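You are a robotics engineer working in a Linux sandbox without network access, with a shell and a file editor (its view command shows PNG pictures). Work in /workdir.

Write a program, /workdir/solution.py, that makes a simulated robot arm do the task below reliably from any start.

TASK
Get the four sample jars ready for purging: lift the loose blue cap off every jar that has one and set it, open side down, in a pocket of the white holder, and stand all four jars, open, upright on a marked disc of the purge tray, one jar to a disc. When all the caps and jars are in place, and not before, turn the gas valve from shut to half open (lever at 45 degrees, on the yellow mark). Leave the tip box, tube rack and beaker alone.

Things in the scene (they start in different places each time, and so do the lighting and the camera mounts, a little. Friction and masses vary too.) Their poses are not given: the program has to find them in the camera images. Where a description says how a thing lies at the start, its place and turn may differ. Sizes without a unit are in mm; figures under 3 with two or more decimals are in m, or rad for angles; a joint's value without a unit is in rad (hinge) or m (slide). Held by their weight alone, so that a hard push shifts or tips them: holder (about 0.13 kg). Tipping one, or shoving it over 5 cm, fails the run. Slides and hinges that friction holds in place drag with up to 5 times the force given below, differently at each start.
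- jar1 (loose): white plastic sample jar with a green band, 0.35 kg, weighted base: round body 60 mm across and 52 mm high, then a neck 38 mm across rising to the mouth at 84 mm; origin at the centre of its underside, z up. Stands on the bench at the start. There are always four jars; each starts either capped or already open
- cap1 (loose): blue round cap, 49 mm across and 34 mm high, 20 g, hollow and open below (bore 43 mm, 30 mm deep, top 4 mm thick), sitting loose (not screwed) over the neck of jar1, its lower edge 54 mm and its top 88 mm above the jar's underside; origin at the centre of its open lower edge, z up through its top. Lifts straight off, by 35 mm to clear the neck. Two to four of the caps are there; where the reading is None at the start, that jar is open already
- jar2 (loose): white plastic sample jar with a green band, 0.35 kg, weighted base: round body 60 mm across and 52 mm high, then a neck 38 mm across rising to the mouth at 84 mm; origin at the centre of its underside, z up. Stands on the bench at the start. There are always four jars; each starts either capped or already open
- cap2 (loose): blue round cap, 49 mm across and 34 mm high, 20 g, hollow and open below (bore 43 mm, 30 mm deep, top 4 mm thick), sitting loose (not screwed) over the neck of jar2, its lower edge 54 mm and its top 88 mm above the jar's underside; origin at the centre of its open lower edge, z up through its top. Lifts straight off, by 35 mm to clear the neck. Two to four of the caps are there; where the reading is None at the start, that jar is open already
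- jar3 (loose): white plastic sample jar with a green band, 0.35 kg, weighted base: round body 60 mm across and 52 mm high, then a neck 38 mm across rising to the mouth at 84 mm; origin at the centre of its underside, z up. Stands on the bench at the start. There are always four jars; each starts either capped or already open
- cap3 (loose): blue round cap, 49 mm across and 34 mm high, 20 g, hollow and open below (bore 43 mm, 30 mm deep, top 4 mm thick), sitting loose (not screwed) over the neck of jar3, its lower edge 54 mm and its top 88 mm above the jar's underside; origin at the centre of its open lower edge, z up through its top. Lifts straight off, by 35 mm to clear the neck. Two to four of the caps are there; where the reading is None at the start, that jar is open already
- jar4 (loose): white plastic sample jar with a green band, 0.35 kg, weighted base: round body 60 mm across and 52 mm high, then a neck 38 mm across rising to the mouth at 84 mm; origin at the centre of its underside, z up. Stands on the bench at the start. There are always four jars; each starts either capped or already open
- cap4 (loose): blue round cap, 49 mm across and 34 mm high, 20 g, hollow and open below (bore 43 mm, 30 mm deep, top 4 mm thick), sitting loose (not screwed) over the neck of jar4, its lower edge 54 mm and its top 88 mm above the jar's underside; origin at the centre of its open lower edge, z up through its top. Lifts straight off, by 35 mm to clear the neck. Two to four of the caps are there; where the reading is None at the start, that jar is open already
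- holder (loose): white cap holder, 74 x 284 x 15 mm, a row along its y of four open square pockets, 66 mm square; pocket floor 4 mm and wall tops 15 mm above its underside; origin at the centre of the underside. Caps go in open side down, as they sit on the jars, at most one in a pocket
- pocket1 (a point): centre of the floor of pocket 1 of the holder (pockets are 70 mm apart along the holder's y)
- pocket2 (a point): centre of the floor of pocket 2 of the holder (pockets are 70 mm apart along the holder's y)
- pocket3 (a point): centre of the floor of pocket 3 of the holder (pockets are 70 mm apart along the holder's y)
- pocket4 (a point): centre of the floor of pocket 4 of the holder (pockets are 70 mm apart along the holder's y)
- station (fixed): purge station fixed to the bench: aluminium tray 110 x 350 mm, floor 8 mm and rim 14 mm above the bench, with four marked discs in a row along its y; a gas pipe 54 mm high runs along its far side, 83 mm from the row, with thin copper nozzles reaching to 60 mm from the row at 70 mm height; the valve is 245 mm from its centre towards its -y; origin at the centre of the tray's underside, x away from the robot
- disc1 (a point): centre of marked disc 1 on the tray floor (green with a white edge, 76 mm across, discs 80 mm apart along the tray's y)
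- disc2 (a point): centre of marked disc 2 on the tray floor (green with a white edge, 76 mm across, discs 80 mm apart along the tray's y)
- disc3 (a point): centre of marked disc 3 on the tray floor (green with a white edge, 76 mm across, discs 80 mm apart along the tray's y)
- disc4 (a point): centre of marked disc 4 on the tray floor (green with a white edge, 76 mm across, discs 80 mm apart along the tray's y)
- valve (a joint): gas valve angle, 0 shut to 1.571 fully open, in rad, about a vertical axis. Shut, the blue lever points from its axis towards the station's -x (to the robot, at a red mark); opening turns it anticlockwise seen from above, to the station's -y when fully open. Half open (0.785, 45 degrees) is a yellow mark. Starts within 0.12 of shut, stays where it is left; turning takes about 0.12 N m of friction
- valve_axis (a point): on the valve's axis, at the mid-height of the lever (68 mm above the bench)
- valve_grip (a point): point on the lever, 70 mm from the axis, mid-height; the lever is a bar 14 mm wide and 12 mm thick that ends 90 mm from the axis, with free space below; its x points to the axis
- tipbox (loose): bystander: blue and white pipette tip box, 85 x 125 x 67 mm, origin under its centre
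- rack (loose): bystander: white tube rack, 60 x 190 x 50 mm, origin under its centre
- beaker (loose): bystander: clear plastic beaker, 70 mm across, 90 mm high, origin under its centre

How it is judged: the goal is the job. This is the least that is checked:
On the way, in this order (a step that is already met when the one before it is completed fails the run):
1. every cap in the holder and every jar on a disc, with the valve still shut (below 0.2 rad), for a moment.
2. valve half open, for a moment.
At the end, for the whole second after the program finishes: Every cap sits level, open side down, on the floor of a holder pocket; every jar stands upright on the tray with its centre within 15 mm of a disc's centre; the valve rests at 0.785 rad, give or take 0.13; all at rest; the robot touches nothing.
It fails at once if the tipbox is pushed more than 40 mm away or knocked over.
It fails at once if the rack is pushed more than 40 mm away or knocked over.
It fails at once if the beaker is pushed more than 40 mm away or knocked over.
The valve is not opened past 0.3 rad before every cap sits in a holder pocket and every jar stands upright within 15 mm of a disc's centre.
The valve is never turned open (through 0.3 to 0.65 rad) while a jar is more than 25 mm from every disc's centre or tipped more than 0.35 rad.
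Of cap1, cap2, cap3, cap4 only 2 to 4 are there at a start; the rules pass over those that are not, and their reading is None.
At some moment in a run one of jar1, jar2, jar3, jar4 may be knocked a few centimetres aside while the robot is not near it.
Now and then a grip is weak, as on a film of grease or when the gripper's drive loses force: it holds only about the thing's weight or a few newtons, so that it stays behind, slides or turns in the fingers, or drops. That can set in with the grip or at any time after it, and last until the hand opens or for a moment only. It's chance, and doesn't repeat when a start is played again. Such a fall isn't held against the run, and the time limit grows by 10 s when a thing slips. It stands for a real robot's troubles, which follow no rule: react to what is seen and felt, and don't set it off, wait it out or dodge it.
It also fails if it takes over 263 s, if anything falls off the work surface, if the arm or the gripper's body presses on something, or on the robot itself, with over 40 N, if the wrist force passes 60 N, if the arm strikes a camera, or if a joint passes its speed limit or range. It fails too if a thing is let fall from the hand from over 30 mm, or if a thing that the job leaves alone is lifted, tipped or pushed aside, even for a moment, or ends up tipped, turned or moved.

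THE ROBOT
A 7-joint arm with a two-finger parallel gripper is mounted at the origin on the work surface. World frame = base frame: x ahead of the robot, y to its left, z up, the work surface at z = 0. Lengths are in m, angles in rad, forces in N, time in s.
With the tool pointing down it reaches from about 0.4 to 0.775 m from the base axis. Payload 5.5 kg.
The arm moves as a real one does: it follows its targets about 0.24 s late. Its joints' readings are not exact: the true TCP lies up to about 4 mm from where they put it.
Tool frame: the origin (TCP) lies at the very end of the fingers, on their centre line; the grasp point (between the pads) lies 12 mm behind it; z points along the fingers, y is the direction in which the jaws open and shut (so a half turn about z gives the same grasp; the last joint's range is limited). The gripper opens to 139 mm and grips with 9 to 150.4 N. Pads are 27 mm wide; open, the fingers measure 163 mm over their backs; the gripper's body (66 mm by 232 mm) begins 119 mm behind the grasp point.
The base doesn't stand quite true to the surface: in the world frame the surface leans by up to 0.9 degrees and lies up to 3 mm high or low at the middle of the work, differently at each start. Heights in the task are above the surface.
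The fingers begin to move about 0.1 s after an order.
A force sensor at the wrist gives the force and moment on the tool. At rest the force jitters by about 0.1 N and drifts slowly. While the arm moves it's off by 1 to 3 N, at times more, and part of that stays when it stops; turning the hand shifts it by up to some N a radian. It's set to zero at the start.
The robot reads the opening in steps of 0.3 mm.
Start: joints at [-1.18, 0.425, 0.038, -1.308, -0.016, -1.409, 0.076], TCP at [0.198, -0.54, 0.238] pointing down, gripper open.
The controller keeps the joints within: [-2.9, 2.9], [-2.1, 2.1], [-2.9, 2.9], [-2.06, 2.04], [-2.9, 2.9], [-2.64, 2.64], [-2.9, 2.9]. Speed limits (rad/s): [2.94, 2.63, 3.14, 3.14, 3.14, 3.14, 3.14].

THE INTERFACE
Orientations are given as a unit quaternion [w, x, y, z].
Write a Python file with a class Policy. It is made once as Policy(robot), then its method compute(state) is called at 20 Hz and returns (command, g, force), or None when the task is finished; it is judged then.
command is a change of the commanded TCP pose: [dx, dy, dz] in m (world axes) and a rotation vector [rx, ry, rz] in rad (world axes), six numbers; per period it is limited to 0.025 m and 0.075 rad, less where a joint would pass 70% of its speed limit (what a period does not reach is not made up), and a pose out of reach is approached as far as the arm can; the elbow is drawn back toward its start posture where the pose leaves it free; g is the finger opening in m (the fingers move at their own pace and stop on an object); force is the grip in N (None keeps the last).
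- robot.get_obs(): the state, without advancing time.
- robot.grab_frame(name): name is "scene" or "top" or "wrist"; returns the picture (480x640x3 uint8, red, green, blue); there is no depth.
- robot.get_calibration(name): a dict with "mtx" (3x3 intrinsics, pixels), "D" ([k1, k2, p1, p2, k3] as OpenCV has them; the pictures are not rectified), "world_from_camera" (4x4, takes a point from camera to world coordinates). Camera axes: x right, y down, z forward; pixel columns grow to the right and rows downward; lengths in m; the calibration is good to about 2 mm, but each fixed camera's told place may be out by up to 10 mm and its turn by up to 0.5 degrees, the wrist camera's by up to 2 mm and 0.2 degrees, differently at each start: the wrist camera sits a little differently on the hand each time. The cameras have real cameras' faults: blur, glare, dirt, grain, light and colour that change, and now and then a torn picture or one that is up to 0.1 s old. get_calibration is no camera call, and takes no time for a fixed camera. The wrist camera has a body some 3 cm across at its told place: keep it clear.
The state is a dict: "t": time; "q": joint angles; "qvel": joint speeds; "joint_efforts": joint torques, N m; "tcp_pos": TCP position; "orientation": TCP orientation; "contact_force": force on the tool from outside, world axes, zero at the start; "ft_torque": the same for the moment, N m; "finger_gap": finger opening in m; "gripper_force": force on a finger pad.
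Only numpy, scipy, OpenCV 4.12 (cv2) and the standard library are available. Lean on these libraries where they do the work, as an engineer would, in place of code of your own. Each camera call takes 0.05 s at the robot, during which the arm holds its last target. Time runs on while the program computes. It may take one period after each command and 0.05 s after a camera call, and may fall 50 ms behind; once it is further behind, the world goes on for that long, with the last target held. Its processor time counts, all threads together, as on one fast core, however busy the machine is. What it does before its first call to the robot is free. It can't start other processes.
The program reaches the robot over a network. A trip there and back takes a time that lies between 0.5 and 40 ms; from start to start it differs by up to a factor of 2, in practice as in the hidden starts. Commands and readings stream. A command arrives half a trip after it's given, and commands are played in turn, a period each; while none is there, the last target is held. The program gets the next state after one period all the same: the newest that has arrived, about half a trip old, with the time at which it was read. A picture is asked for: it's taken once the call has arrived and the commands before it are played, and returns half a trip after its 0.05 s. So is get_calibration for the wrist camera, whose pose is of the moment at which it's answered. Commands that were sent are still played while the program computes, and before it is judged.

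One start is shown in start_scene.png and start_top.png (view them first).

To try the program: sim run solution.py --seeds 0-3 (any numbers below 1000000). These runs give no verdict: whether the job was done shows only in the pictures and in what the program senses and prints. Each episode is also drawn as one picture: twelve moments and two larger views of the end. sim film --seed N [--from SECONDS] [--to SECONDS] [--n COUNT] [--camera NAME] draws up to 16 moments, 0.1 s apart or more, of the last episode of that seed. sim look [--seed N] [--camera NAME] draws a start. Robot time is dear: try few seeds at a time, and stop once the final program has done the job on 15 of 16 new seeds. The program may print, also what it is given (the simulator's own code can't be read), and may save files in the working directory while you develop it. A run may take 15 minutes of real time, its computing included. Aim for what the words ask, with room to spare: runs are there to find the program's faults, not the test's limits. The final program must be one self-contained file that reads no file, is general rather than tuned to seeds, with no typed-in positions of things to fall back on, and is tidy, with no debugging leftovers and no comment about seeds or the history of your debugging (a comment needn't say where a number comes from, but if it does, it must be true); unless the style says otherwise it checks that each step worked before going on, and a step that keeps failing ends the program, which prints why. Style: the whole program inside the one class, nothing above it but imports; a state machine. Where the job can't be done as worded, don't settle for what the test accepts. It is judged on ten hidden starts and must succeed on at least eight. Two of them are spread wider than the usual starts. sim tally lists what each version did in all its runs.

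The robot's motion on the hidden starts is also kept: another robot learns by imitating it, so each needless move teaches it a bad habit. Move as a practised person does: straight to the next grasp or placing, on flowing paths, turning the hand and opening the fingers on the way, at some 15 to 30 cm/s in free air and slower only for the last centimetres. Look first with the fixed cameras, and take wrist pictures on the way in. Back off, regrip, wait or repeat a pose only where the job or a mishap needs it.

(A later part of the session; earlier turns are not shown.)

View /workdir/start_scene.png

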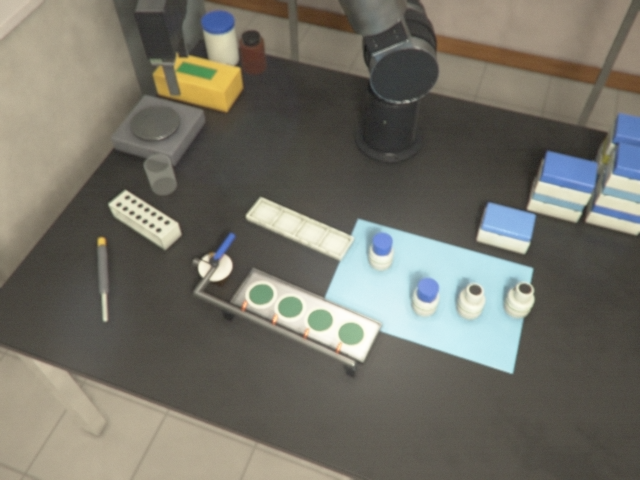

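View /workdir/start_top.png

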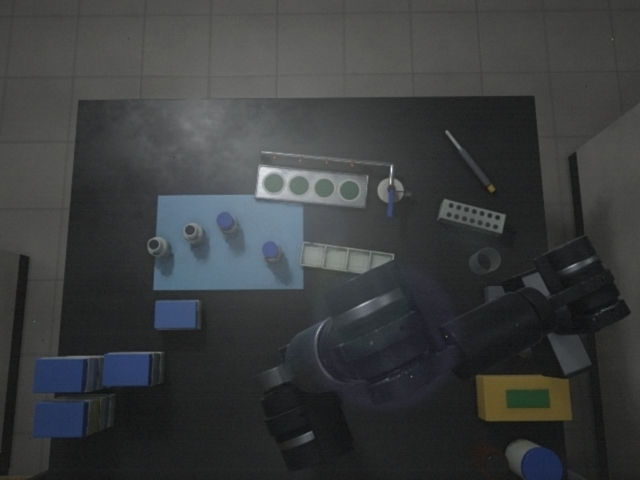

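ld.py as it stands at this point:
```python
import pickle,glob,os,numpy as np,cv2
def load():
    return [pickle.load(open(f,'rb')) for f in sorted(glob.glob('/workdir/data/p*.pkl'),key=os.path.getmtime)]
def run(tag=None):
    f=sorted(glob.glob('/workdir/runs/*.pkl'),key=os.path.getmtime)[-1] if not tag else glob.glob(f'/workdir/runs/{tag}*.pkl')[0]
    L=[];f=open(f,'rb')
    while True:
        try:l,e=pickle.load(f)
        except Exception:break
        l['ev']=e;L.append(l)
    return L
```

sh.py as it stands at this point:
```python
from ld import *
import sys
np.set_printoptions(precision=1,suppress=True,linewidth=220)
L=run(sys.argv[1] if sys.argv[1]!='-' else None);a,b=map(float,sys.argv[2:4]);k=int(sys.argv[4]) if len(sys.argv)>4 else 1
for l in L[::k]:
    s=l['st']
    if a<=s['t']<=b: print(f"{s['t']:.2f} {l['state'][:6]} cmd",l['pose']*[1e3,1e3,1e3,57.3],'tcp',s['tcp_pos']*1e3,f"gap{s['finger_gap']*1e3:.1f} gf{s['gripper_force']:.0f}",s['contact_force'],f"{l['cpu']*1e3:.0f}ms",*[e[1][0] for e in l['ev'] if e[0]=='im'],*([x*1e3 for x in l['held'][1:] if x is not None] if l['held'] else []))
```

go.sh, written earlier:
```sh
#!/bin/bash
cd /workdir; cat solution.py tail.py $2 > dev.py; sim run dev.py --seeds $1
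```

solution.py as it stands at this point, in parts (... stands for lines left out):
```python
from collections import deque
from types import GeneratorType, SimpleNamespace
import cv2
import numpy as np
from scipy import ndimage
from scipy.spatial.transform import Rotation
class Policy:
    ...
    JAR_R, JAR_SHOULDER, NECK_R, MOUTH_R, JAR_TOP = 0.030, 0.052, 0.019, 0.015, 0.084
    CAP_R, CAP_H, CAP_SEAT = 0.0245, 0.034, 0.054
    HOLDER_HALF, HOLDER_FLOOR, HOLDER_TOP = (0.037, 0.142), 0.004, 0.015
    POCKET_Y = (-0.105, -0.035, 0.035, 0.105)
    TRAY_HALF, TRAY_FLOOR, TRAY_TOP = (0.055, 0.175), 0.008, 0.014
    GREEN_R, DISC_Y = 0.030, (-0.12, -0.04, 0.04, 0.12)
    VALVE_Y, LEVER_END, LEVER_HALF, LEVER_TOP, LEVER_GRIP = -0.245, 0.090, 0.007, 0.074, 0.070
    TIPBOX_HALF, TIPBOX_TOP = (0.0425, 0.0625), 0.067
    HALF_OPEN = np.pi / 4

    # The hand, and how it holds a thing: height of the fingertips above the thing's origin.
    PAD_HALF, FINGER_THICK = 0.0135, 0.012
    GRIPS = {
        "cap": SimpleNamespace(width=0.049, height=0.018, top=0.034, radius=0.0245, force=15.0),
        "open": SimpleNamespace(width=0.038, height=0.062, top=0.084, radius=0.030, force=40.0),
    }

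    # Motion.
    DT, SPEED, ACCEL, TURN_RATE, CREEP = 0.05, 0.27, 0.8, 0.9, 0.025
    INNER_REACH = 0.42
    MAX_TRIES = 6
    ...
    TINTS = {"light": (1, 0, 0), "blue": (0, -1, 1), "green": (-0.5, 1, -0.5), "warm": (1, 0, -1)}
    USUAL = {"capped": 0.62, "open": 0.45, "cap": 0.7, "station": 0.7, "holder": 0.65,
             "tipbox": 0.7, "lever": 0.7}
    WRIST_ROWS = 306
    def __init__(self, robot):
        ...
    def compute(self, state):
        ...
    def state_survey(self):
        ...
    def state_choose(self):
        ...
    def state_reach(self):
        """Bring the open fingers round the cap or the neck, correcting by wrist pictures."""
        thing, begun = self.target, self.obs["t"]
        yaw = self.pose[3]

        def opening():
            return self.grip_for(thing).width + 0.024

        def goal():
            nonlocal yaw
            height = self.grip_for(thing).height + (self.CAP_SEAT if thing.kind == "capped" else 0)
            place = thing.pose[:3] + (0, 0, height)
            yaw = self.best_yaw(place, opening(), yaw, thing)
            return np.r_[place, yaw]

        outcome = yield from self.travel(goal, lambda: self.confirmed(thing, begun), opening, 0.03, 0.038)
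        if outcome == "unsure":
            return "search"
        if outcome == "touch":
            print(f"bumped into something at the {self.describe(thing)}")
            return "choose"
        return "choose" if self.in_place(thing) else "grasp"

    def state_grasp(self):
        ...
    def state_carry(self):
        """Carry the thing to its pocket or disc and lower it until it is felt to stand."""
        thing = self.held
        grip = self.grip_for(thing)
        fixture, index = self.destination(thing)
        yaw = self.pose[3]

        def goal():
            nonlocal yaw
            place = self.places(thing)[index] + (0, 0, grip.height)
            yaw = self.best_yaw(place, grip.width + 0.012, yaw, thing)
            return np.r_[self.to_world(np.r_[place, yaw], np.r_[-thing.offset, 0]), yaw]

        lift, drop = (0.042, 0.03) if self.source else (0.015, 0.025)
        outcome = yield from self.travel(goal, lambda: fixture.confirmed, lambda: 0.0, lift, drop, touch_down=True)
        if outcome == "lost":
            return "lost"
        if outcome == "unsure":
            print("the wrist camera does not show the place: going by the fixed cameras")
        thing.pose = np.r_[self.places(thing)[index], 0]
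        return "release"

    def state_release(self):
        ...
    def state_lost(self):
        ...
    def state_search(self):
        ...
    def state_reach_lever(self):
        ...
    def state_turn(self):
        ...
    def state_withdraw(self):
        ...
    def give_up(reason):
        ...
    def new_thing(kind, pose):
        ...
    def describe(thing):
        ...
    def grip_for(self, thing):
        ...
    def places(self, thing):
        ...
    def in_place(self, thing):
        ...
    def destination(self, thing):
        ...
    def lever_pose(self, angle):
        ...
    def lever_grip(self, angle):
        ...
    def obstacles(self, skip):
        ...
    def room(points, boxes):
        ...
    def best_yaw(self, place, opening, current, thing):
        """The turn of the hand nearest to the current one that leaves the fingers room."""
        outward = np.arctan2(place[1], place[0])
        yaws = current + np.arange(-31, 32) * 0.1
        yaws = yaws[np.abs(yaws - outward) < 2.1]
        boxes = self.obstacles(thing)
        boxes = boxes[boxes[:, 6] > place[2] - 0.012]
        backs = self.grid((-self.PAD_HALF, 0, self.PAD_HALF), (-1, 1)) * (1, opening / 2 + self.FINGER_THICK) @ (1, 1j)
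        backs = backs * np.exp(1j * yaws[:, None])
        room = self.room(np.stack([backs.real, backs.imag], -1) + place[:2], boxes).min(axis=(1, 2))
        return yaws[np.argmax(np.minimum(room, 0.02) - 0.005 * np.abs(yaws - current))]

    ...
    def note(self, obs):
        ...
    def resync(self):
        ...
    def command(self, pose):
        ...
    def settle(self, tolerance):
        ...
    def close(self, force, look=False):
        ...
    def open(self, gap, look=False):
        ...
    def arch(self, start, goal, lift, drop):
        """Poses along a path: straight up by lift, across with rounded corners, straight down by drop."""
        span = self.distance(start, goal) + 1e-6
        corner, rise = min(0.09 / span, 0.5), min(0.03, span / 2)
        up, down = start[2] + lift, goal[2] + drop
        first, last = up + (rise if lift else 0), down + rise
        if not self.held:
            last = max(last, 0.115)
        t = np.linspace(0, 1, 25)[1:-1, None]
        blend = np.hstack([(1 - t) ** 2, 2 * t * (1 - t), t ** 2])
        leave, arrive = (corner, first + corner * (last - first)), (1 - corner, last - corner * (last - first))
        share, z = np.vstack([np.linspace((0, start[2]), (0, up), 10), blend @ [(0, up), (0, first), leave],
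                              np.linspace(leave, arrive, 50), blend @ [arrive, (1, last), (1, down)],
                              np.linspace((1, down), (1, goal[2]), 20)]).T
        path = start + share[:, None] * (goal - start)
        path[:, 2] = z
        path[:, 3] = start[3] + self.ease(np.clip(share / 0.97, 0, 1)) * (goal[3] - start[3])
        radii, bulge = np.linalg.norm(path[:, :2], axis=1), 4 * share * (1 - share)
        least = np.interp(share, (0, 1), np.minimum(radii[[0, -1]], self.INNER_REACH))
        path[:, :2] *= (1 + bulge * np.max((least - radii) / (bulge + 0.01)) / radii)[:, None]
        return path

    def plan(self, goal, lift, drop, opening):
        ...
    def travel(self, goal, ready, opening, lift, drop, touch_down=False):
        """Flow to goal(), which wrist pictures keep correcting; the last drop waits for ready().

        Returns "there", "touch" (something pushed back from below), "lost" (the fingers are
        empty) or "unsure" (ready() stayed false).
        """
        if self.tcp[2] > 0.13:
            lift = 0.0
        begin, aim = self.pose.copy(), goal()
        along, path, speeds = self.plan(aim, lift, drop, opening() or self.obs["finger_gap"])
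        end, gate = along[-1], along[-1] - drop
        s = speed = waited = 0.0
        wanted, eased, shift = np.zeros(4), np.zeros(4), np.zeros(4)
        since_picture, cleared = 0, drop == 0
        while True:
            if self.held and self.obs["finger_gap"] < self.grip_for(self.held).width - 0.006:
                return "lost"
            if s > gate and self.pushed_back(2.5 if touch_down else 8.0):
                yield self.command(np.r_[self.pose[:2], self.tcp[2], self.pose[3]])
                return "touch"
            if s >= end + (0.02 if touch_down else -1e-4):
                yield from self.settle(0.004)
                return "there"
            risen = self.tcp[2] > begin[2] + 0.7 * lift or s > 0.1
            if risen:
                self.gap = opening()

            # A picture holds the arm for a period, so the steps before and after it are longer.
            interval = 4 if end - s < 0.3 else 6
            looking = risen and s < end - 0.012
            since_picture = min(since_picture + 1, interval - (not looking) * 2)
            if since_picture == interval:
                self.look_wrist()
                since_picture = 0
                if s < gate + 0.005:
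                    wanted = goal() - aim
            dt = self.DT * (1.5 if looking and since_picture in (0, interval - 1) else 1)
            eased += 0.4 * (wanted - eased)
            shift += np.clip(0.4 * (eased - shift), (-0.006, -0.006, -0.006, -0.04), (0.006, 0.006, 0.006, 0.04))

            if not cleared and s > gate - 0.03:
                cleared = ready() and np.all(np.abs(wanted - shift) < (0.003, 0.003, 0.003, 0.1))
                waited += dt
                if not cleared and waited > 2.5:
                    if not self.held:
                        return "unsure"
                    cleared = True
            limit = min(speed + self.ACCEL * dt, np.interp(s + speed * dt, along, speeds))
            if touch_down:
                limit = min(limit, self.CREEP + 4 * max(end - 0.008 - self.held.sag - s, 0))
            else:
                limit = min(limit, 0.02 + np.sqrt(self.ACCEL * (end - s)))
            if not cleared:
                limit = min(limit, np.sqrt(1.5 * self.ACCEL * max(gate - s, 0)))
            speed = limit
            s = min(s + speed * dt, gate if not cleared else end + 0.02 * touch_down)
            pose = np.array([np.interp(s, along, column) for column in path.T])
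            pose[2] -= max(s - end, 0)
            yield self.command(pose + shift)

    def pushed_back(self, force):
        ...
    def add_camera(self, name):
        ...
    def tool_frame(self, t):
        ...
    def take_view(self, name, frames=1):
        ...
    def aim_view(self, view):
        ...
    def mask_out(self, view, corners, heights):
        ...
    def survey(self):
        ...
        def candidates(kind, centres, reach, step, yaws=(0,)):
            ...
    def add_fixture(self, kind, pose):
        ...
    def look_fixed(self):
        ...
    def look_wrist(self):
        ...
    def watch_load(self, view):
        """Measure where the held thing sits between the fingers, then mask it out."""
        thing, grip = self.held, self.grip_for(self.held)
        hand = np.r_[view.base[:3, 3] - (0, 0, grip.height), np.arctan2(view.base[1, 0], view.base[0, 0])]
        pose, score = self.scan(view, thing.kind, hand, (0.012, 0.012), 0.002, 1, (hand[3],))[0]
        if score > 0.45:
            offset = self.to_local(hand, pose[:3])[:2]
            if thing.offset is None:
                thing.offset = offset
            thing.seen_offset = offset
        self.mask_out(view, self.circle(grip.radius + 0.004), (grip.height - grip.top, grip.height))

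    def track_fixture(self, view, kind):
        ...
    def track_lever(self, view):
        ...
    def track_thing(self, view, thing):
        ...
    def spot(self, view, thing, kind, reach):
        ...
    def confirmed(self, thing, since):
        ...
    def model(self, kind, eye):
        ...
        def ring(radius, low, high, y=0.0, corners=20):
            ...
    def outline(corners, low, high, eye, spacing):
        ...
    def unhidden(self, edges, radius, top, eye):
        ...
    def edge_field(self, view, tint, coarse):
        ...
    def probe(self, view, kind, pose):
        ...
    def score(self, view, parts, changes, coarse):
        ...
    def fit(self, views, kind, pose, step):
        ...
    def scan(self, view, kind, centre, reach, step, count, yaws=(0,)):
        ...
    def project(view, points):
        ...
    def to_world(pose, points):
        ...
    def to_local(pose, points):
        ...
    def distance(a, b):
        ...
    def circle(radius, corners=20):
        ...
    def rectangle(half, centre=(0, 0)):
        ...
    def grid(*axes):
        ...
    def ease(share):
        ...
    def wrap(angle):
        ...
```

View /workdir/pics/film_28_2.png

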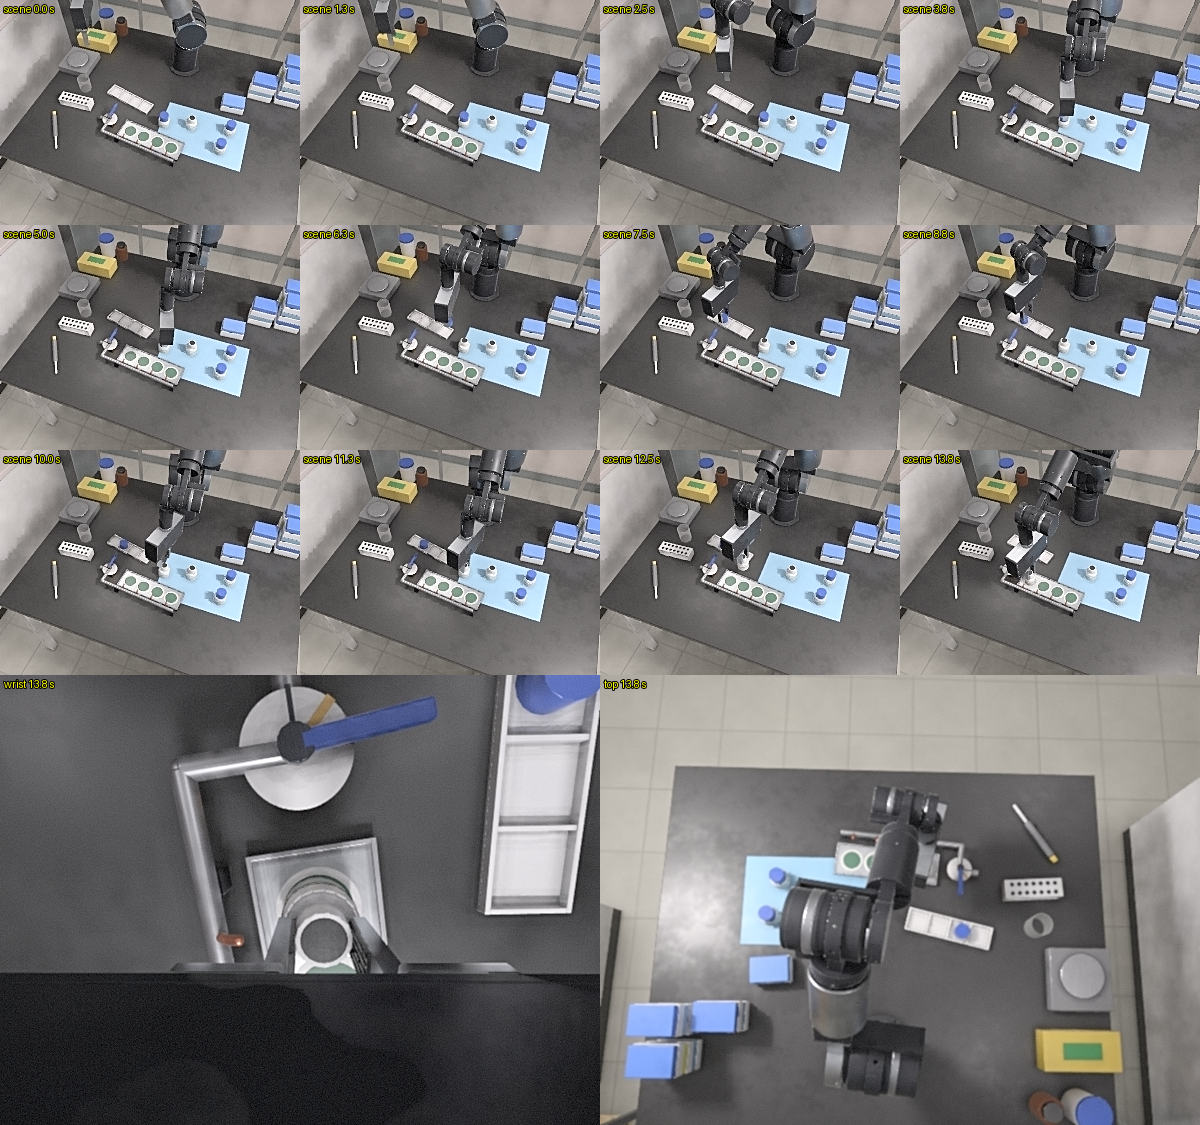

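```bash
cd /workdir; python3 - <<'E'
s=open('solution.py').read()
def rep(a,b):
    global s
    assert s.count(a)==1,a
    s=s.replace(a,b)
rep("np.max((least - radii) / (bulge + 0.01))","np.max((least - radii) / (bulge + 0.01), initial=0)")
rep("force=40.0","force=20.0")
rep("""            if touch_down:
                limit =""","""            if touch_down and s > gate:
                self.force = self.LIGHT_GRIP
            if touch_down:
                limit =""")
rep("    # Motion.\n","    LIGHT_GRIP = 12.0  # lets a thing slide in the pads rather than be pressed hard on its place\n\n    # Motion.\n")
rep("""        yaw = self.pose[3]

        def opening():
            return self.grip_for(thing).width + 0.024
""","""        yaw = self.pose[3]
        if self.distance(thing.pose, self.pose) > 0.1:
            ahead = np.arctan2(*(thing.pose - self.pose)[1::-1])
            yaw = np.clip(yaw, ahead - 0.8, ahead + 0.8) if ahead > 0 else yaw

        def opening():
            return self.grip_for(thing).width + 0.028
""")
rep("< 2.1]","< 2.3]")
rep("np.minimum(room, 0.02)","np.minimum(room, 0.015)")
rep("""                if s < gate + 0.005:
                    wanted = goal() - aim
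""","""                latest = goal() - aim
                if s <= gate or np.all(np.abs(latest - wanted) < 0.005):
                    wanted = latest
""")
rep("""            thing.seen_offset = offset
""","""            thing.seen_offset = offset
            thing.sag = max(0.0, 3 * (offset[0] - thing.offset[0]))
""")
open('solution.py','w').write(s)
E
cat > sm.py <<'E'
from ld import *
import sys
np.set_printoptions(precision=1,suppress=True,linewidth=220)
for tag in sys.argv[1:]:
  L=run(tag if tag!='-' else None);print('==',tag,len(L),'maxcpu',sorted(round(l['cpu']*1e3) for l in L)[-4:])
  i0=0
  for i,(a,l) in enumerate(zip(L,L[1:])):
    if a['state']!=l['state']:
        seg=L[i0:i+2];s=l['st'];i0=i+1
        if a['state'] in('release',):continue
        still=sum(np.abs(x['c'][0]).max()<3e-4 for x in seg if x['c'] is not None)
        h=a['held'] or l['held']
        print(f"{s['t']:.1f} {a['state']}>{l['state']} {s['t']-seg[0]['st']['t']:.1f}s still{still} tcp",s['tcp_pos']*1e3,f"yaw{l['pose'][3]*57.3:.0f} gap{s['finger_gap']*1e3:.1f} gfmin{min(x['st']['gripper_force'] for x in seg[1:]):.0f} Fmax{max(x['st']['contact_force'][2] for x in L[max(i-4,0):i+6]):.0f}",*([h[0]]+[x*1e3 for x in h[1:] if x is not None] if h else []))
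  l=L[-1];f=l['fix']
  from solution import Policy as P
  for k,p in l['things']: 
      q=P.to_local(f['holder' if k=='cap' else 'station'],p[:3]);ys=np.array(P.POCKET_Y if k=='cap' else P.DISC_Y);q[1]-=ys[np.abs(ys-q[1]).argmin()];print(k,q*1e3,end=' ')
  print('valve %.3f'%l['valve'])
E
./go.sh 2; python3 sm.py -
```

```text
seed 2: stopped at 24.61 s: the force at the wrist passed 60 N (24.61 s, 0.68 s of it while the program computed)
  peaks (forces smoothed over 0.04 s; joint_speed as a share of its limit): {'wrist_N': 65.79, 'joint_speed': 0.24}
  printed:
    222382_867
seed 2 drawn, picture: /workdir/pics/film_30_2.png
1 run
== - 415 maxcpu [45, 52, 56, 672]
4.2 reach>grasp 4.2s still8 tcp [477.9  26.   74.9] yaw17 gap76.9 gfmin0 Fmax0
4.5 grasp>carry 0.3s still6 tcp [478.2  26.4  72.8] yaw17 gap49.0 gfmin0 Fmax13 cap [0.1 0.4] [0.1 0.4] 0.0
7.4 carry>release 2.9s still1 tcp [ 373.2 -254.1   17.8] yaw17 gap49.3 gfmin12 Fmax21 cap [0.1 0.4] [-8.4 -2.8] 0.0
9.8 reach>grasp 2.2s still6 tcp [477.9  25.1  65.4] yaw24 gap65.9 gfmin0 Fmax0
10.1 grasp>carry 0.3s still6 tcp [478.7  25.9  63.1] yaw24 gap37.6 gfmin0 Fmax17 open [-0.9 -0. ] [-0.9 -0. ] 0.0
12.2 carry>release 2.1s still1 tcp [ 590.8 -127.8   69.5] yaw24 gap37.6 gfmin12 Fmax22 open [-0.9 -0. ] [-0.9 -0. ] 0.00030824238337039817
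14.8 reach>grasp 2.4s still8 tcp [440.9 169.5  65.5] yaw71 gap65.9 gfmin0 Fmax0
15.1 grasp>carry 0.3s still6 tcp [440.8 169.4  63. ] yaw71 gap37.6 gfmin0 Fmax20 open [-0.8 -0.3] [-0.8 -0.3] 0.0
17.5 carry>release 2.4s still1 tcp [597.3 -48.4  68.6] yaw71 gap37.6 gfmin12 Fmax23 open [-0.8 -0.3] [-1.1 -0.4] 0.0
20.4 reach>grasp 2.6s still7 tcp [537.  344.4  75. ] yaw71 gap76.9 gfmin0 Fmax0
20.6 grasp>carry 0.3s still6 tcp [536.9 345.4  73.1] yaw71 gap49.3 gfmin0 Fmax16 cap [-1.5 -0.5] [-1.5 -0.5] 0.0
24.6 carry>release 3.9s still1 tcp [ 389.6 -183.8   14.6] yaw76 gap49.3 gfmin12 Fmax49 cap [-1.5 -0.5] [-11.   -0.6] 0.0
open [2.7 0.7 8. ] open [ 4.5 -0.4  8. ] capped [-227.9  238.4    0. ] open [-98.  225.6   0. ] cap [-0.5 -0.1  4. ] cap [-0.  0.  4.] valve 0.000
```

```bash
cd /workdir; python3 sh.py - 24.2 25; cat > wi.py <<'E'
from ld import *
import sys
L=run(sys.argv[1] if sys.argv[1]!='-' else None);a,b=map(float,sys.argv[2:4]);n=int(sys.argv[4]);cam=sys.argv[5] if len(sys.argv)>5 else 'wrist'
I=[]
for l in L:
    for e in l['ev']:
        if e[0]=='im' and e[1]==cam and a<=l['st']['t']<=b:
            im=e[2][:320 if cam=='wrist' else 480,:,::-1].copy();cv2.putText(im,f"{l['st']['t']:.2f} {l['state']}",(5,20),0,.7,(0,0,255),2);I.append(im)
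if len(I)>n:I=[I[i] for i in np.linspace(0,len(I)-1,n).astype(int)]
while len(I)%3:I.append(I[0]*0)
cv2.imwrite('m.png',np.vstack([np.hstack(I[i:i+3]) for i in range(0,len(I),3)]))
E
python3 wi.py - 20 25 9
```

View /workdir/m.png

```text
24.22 carry cmd [ 389.6 -183.6   15.6   76.4] tcp [ 389.9 -183.5   23.2] gap49.3 gf12 [-2.3  2.3  0.3] 0ms [-1.5 -0.5] [-11.   -0.6] 0.0
24.27 carry cmd [ 389.6 -183.6   14.4   76.4] tcp [ 389.8 -183.5   21.8] gap49.3 gf12 [-2.5  2.2 -0.3] 1ms [-1.5 -0.5] [-11.   -0.6] 0.0
24.32 carry cmd [ 389.6 -183.6   13.1   76.4] tcp [ 389.7 -183.5   20.5] gap49.3 gf12 [-2.5  2.  -0.1] 1ms [-1.5 -0.5] [-11.   -0.6] 0.0
24.37 carry cmd [ 389.6 -183.6   11.9   76.4] tcp [ 389.7 -183.6   19.1] gap49.3 gf12 [-2.6  2.1 -0.1] 0ms [-1.5 -0.5] [-11.   -0.6] 0.0
24.42 carry cmd [ 389.6 -183.6   10.6   76.4] tcp [ 389.6 -183.6   17.8] gap49.3 gf12 [-2.6  2.   0. ] 0ms [-1.5 -0.5] [-11.   -0.6] 0.0
24.47 carry cmd [ 389.6 -183.6    9.4   76.4] tcp [ 389.6 -183.6   16.5] gap49.3 gf12 [-2.4  2.   0.3] 0ms [-1.5 -0.5] [-11.   -0.6] 0.0
24.52 carry cmd [ 389.6 -183.6   15.5   76.4] tcp [ 389.6 -183.7   15.5] gap49.3 gf12 [-4.8  4.9 21.1] 0ms [-1.5 -0.5] [-11.   -0.6] 0.0
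24.57 releas cmd [ 389.6 -183.6   15.5   76.4] tcp [ 389.6 -183.8   14.6] gap49.3 gf27 [-7.1  8.5 49.1] 0ms
```

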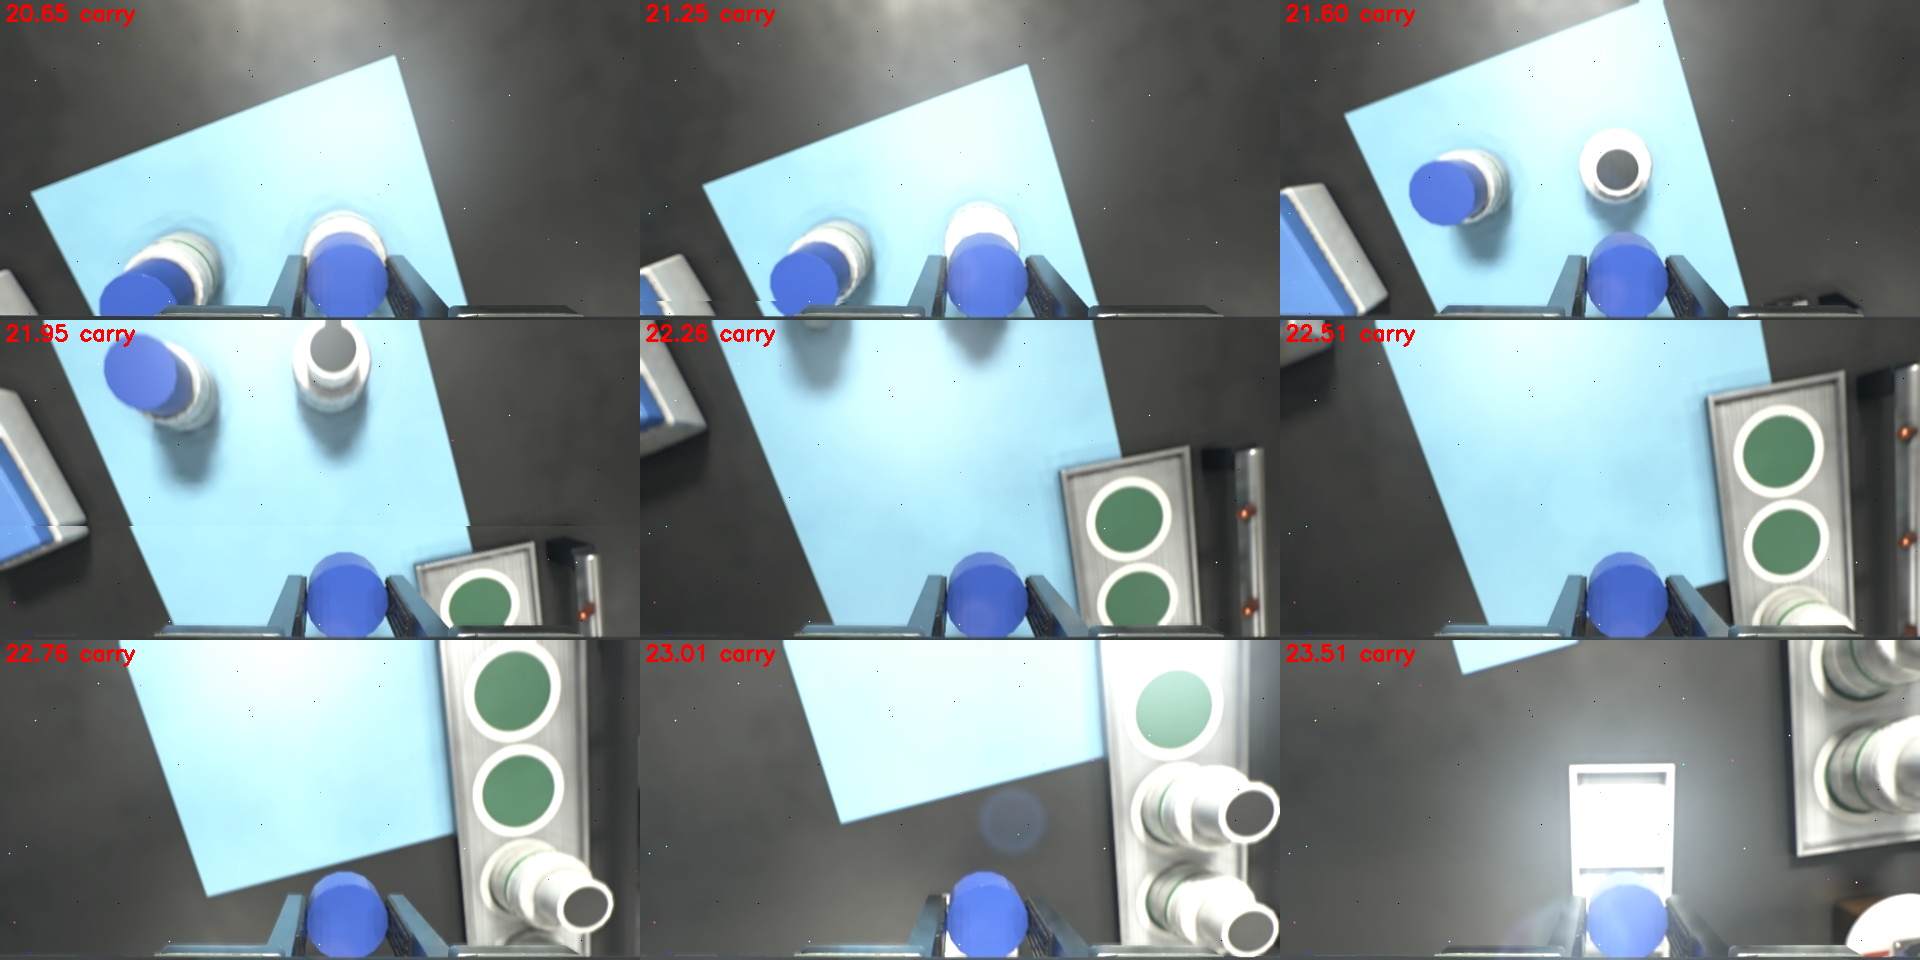

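```bash
cd /workdir; cat > rp.py <<'E'
from ld import *
from solution import Policy
cv2.setNumThreads(1)
class Rb:
    def grab_frame(s,n):return s.im
    def get_calibration(s,n):return s.cal[n]
    def get_obs(s):return s.obs
def views(L,cams=('wrist',)):
    r=Rb();r.cal={e[1]:e[2] for e in L[0]['ev'] if e[0]=='cal'};P=Policy(r);P.note(L[0]['st'])
    for n in r.cal:P.add_camera(n)
    for l in L:
        P.note(l['st']);ev=l['ev']
        for i,e in enumerate(ev):
            if e[0]=='im' and e[1] in cams and ev[i+1][0]=='obs':
                r.im=e[2];r.obs=ev[i+1][1];v=P.take_view(e[1])
                if e[1]=='wrist':
                  for side in(-1,1):
                    P.mask_out(v,P.rectangle((.0165,.009),(0,side*(r.obs['finger_gap']+.012)/2)),(.002,-.1))
                yield P,l,v
E
cat > t4.py <<'E'
from rp import *
import sys
from scipy.optimize import least_squares
np.set_printoptions(precision=1,suppress=True,linewidth=220)
L=run(sys.argv[1]);S={}
for P,l,v in views(L):
    if l['held']: P.mask_out(v,P.circle(.034),(-.02,.06 if l['held'][0]=='open' else .02))
    for j,(k,p) in enumerate(l['things']):
        if l['held'] and np.linalg.norm(p[:2]-l['st']['tcp_pos'][:2])<.04:continue
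        p=p.copy();p[2]=0 if k!='cap' else .004
        if k!='cap' and abs(P.to_local(l['fix']['station'],p[:3])[0])<.03:p[2]=.008
        if P.probe(v,k,p)[1]<.8:continue
        q,sc=P.scan(v,k,p,(.02,.02),.004,1)[0]
        if sc<.55:continue
        h=p[2]+{'capped':.075,'open':.08,'cap':.02}[k]
        S.setdefault((j,k,p[2]),[]).append((v.t,*q[:2],*((q[:2]-v.eye[:2])/(h-v.eye[2])),sc))
for key,a in S.items():
    a=np.array(a);print(key)
    for seg in np.split(a,np.flatnonzero(np.diff(a[:,0])>1.2)+1):
        if len(seg)<4:continue
        f=lambda x:np.r_[(seg[:,1:3]+seg[:,3:5]*x[2]-x[:2]).ravel()/.001,x[2]/.01]
        r=least_squares(f,np.r_[np.median(seg[:,1:3],0),0],loss='cauchy',x_scale=.001)
        print('  t%.1f-%.1f n%d'%(seg[0,0],seg[-1,0],len(seg)),r.x*1e3,'spread %.2f'%np.linalg.norm(seg[:,3:5].std(0)),np.hypot(*r.fun[:-1].reshape(-1,2).T))
E
python3 t4.py 222382
```

```text
(1, 'capped', np.float64(0.0))
  t2.7-3.5 n4 [478.   25.4   2.5] spread 0.24 [0.5 0.3 0.9 0.8]
(0, 'open', np.float64(0.0))
  t3.2-5.6 n6 [442.  169.3   2.9] spread 0.12 [0.4 0.2 0.3 0.3 0.3 9.3]
  t9.1-10.8 n5 [443.2 168.8   4.2] spread 0.09 [0.5 0.5 0.2 0.1 0.5]
  t13.4-14.2 n4 [441.9 169.3   2.4] spread 0.29 [0.5 0.4 9.9 1. ]
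(1, 'open', np.float64(0.0))
  t8.6-9.4 n4 [478.9  25.9   3.9] spread 0.27 [0.4 0.  0.3 0.5]
(4, 'cap', np.float64(0.004))
(1, 'open', np.float64(0.008))
(0, 'open', np.float64(0.008))
(2, 'capped', np.float64(0.0))
(3, 'capped', np.float64(0.0))
(3, 'open', np.float64(0.0))
```

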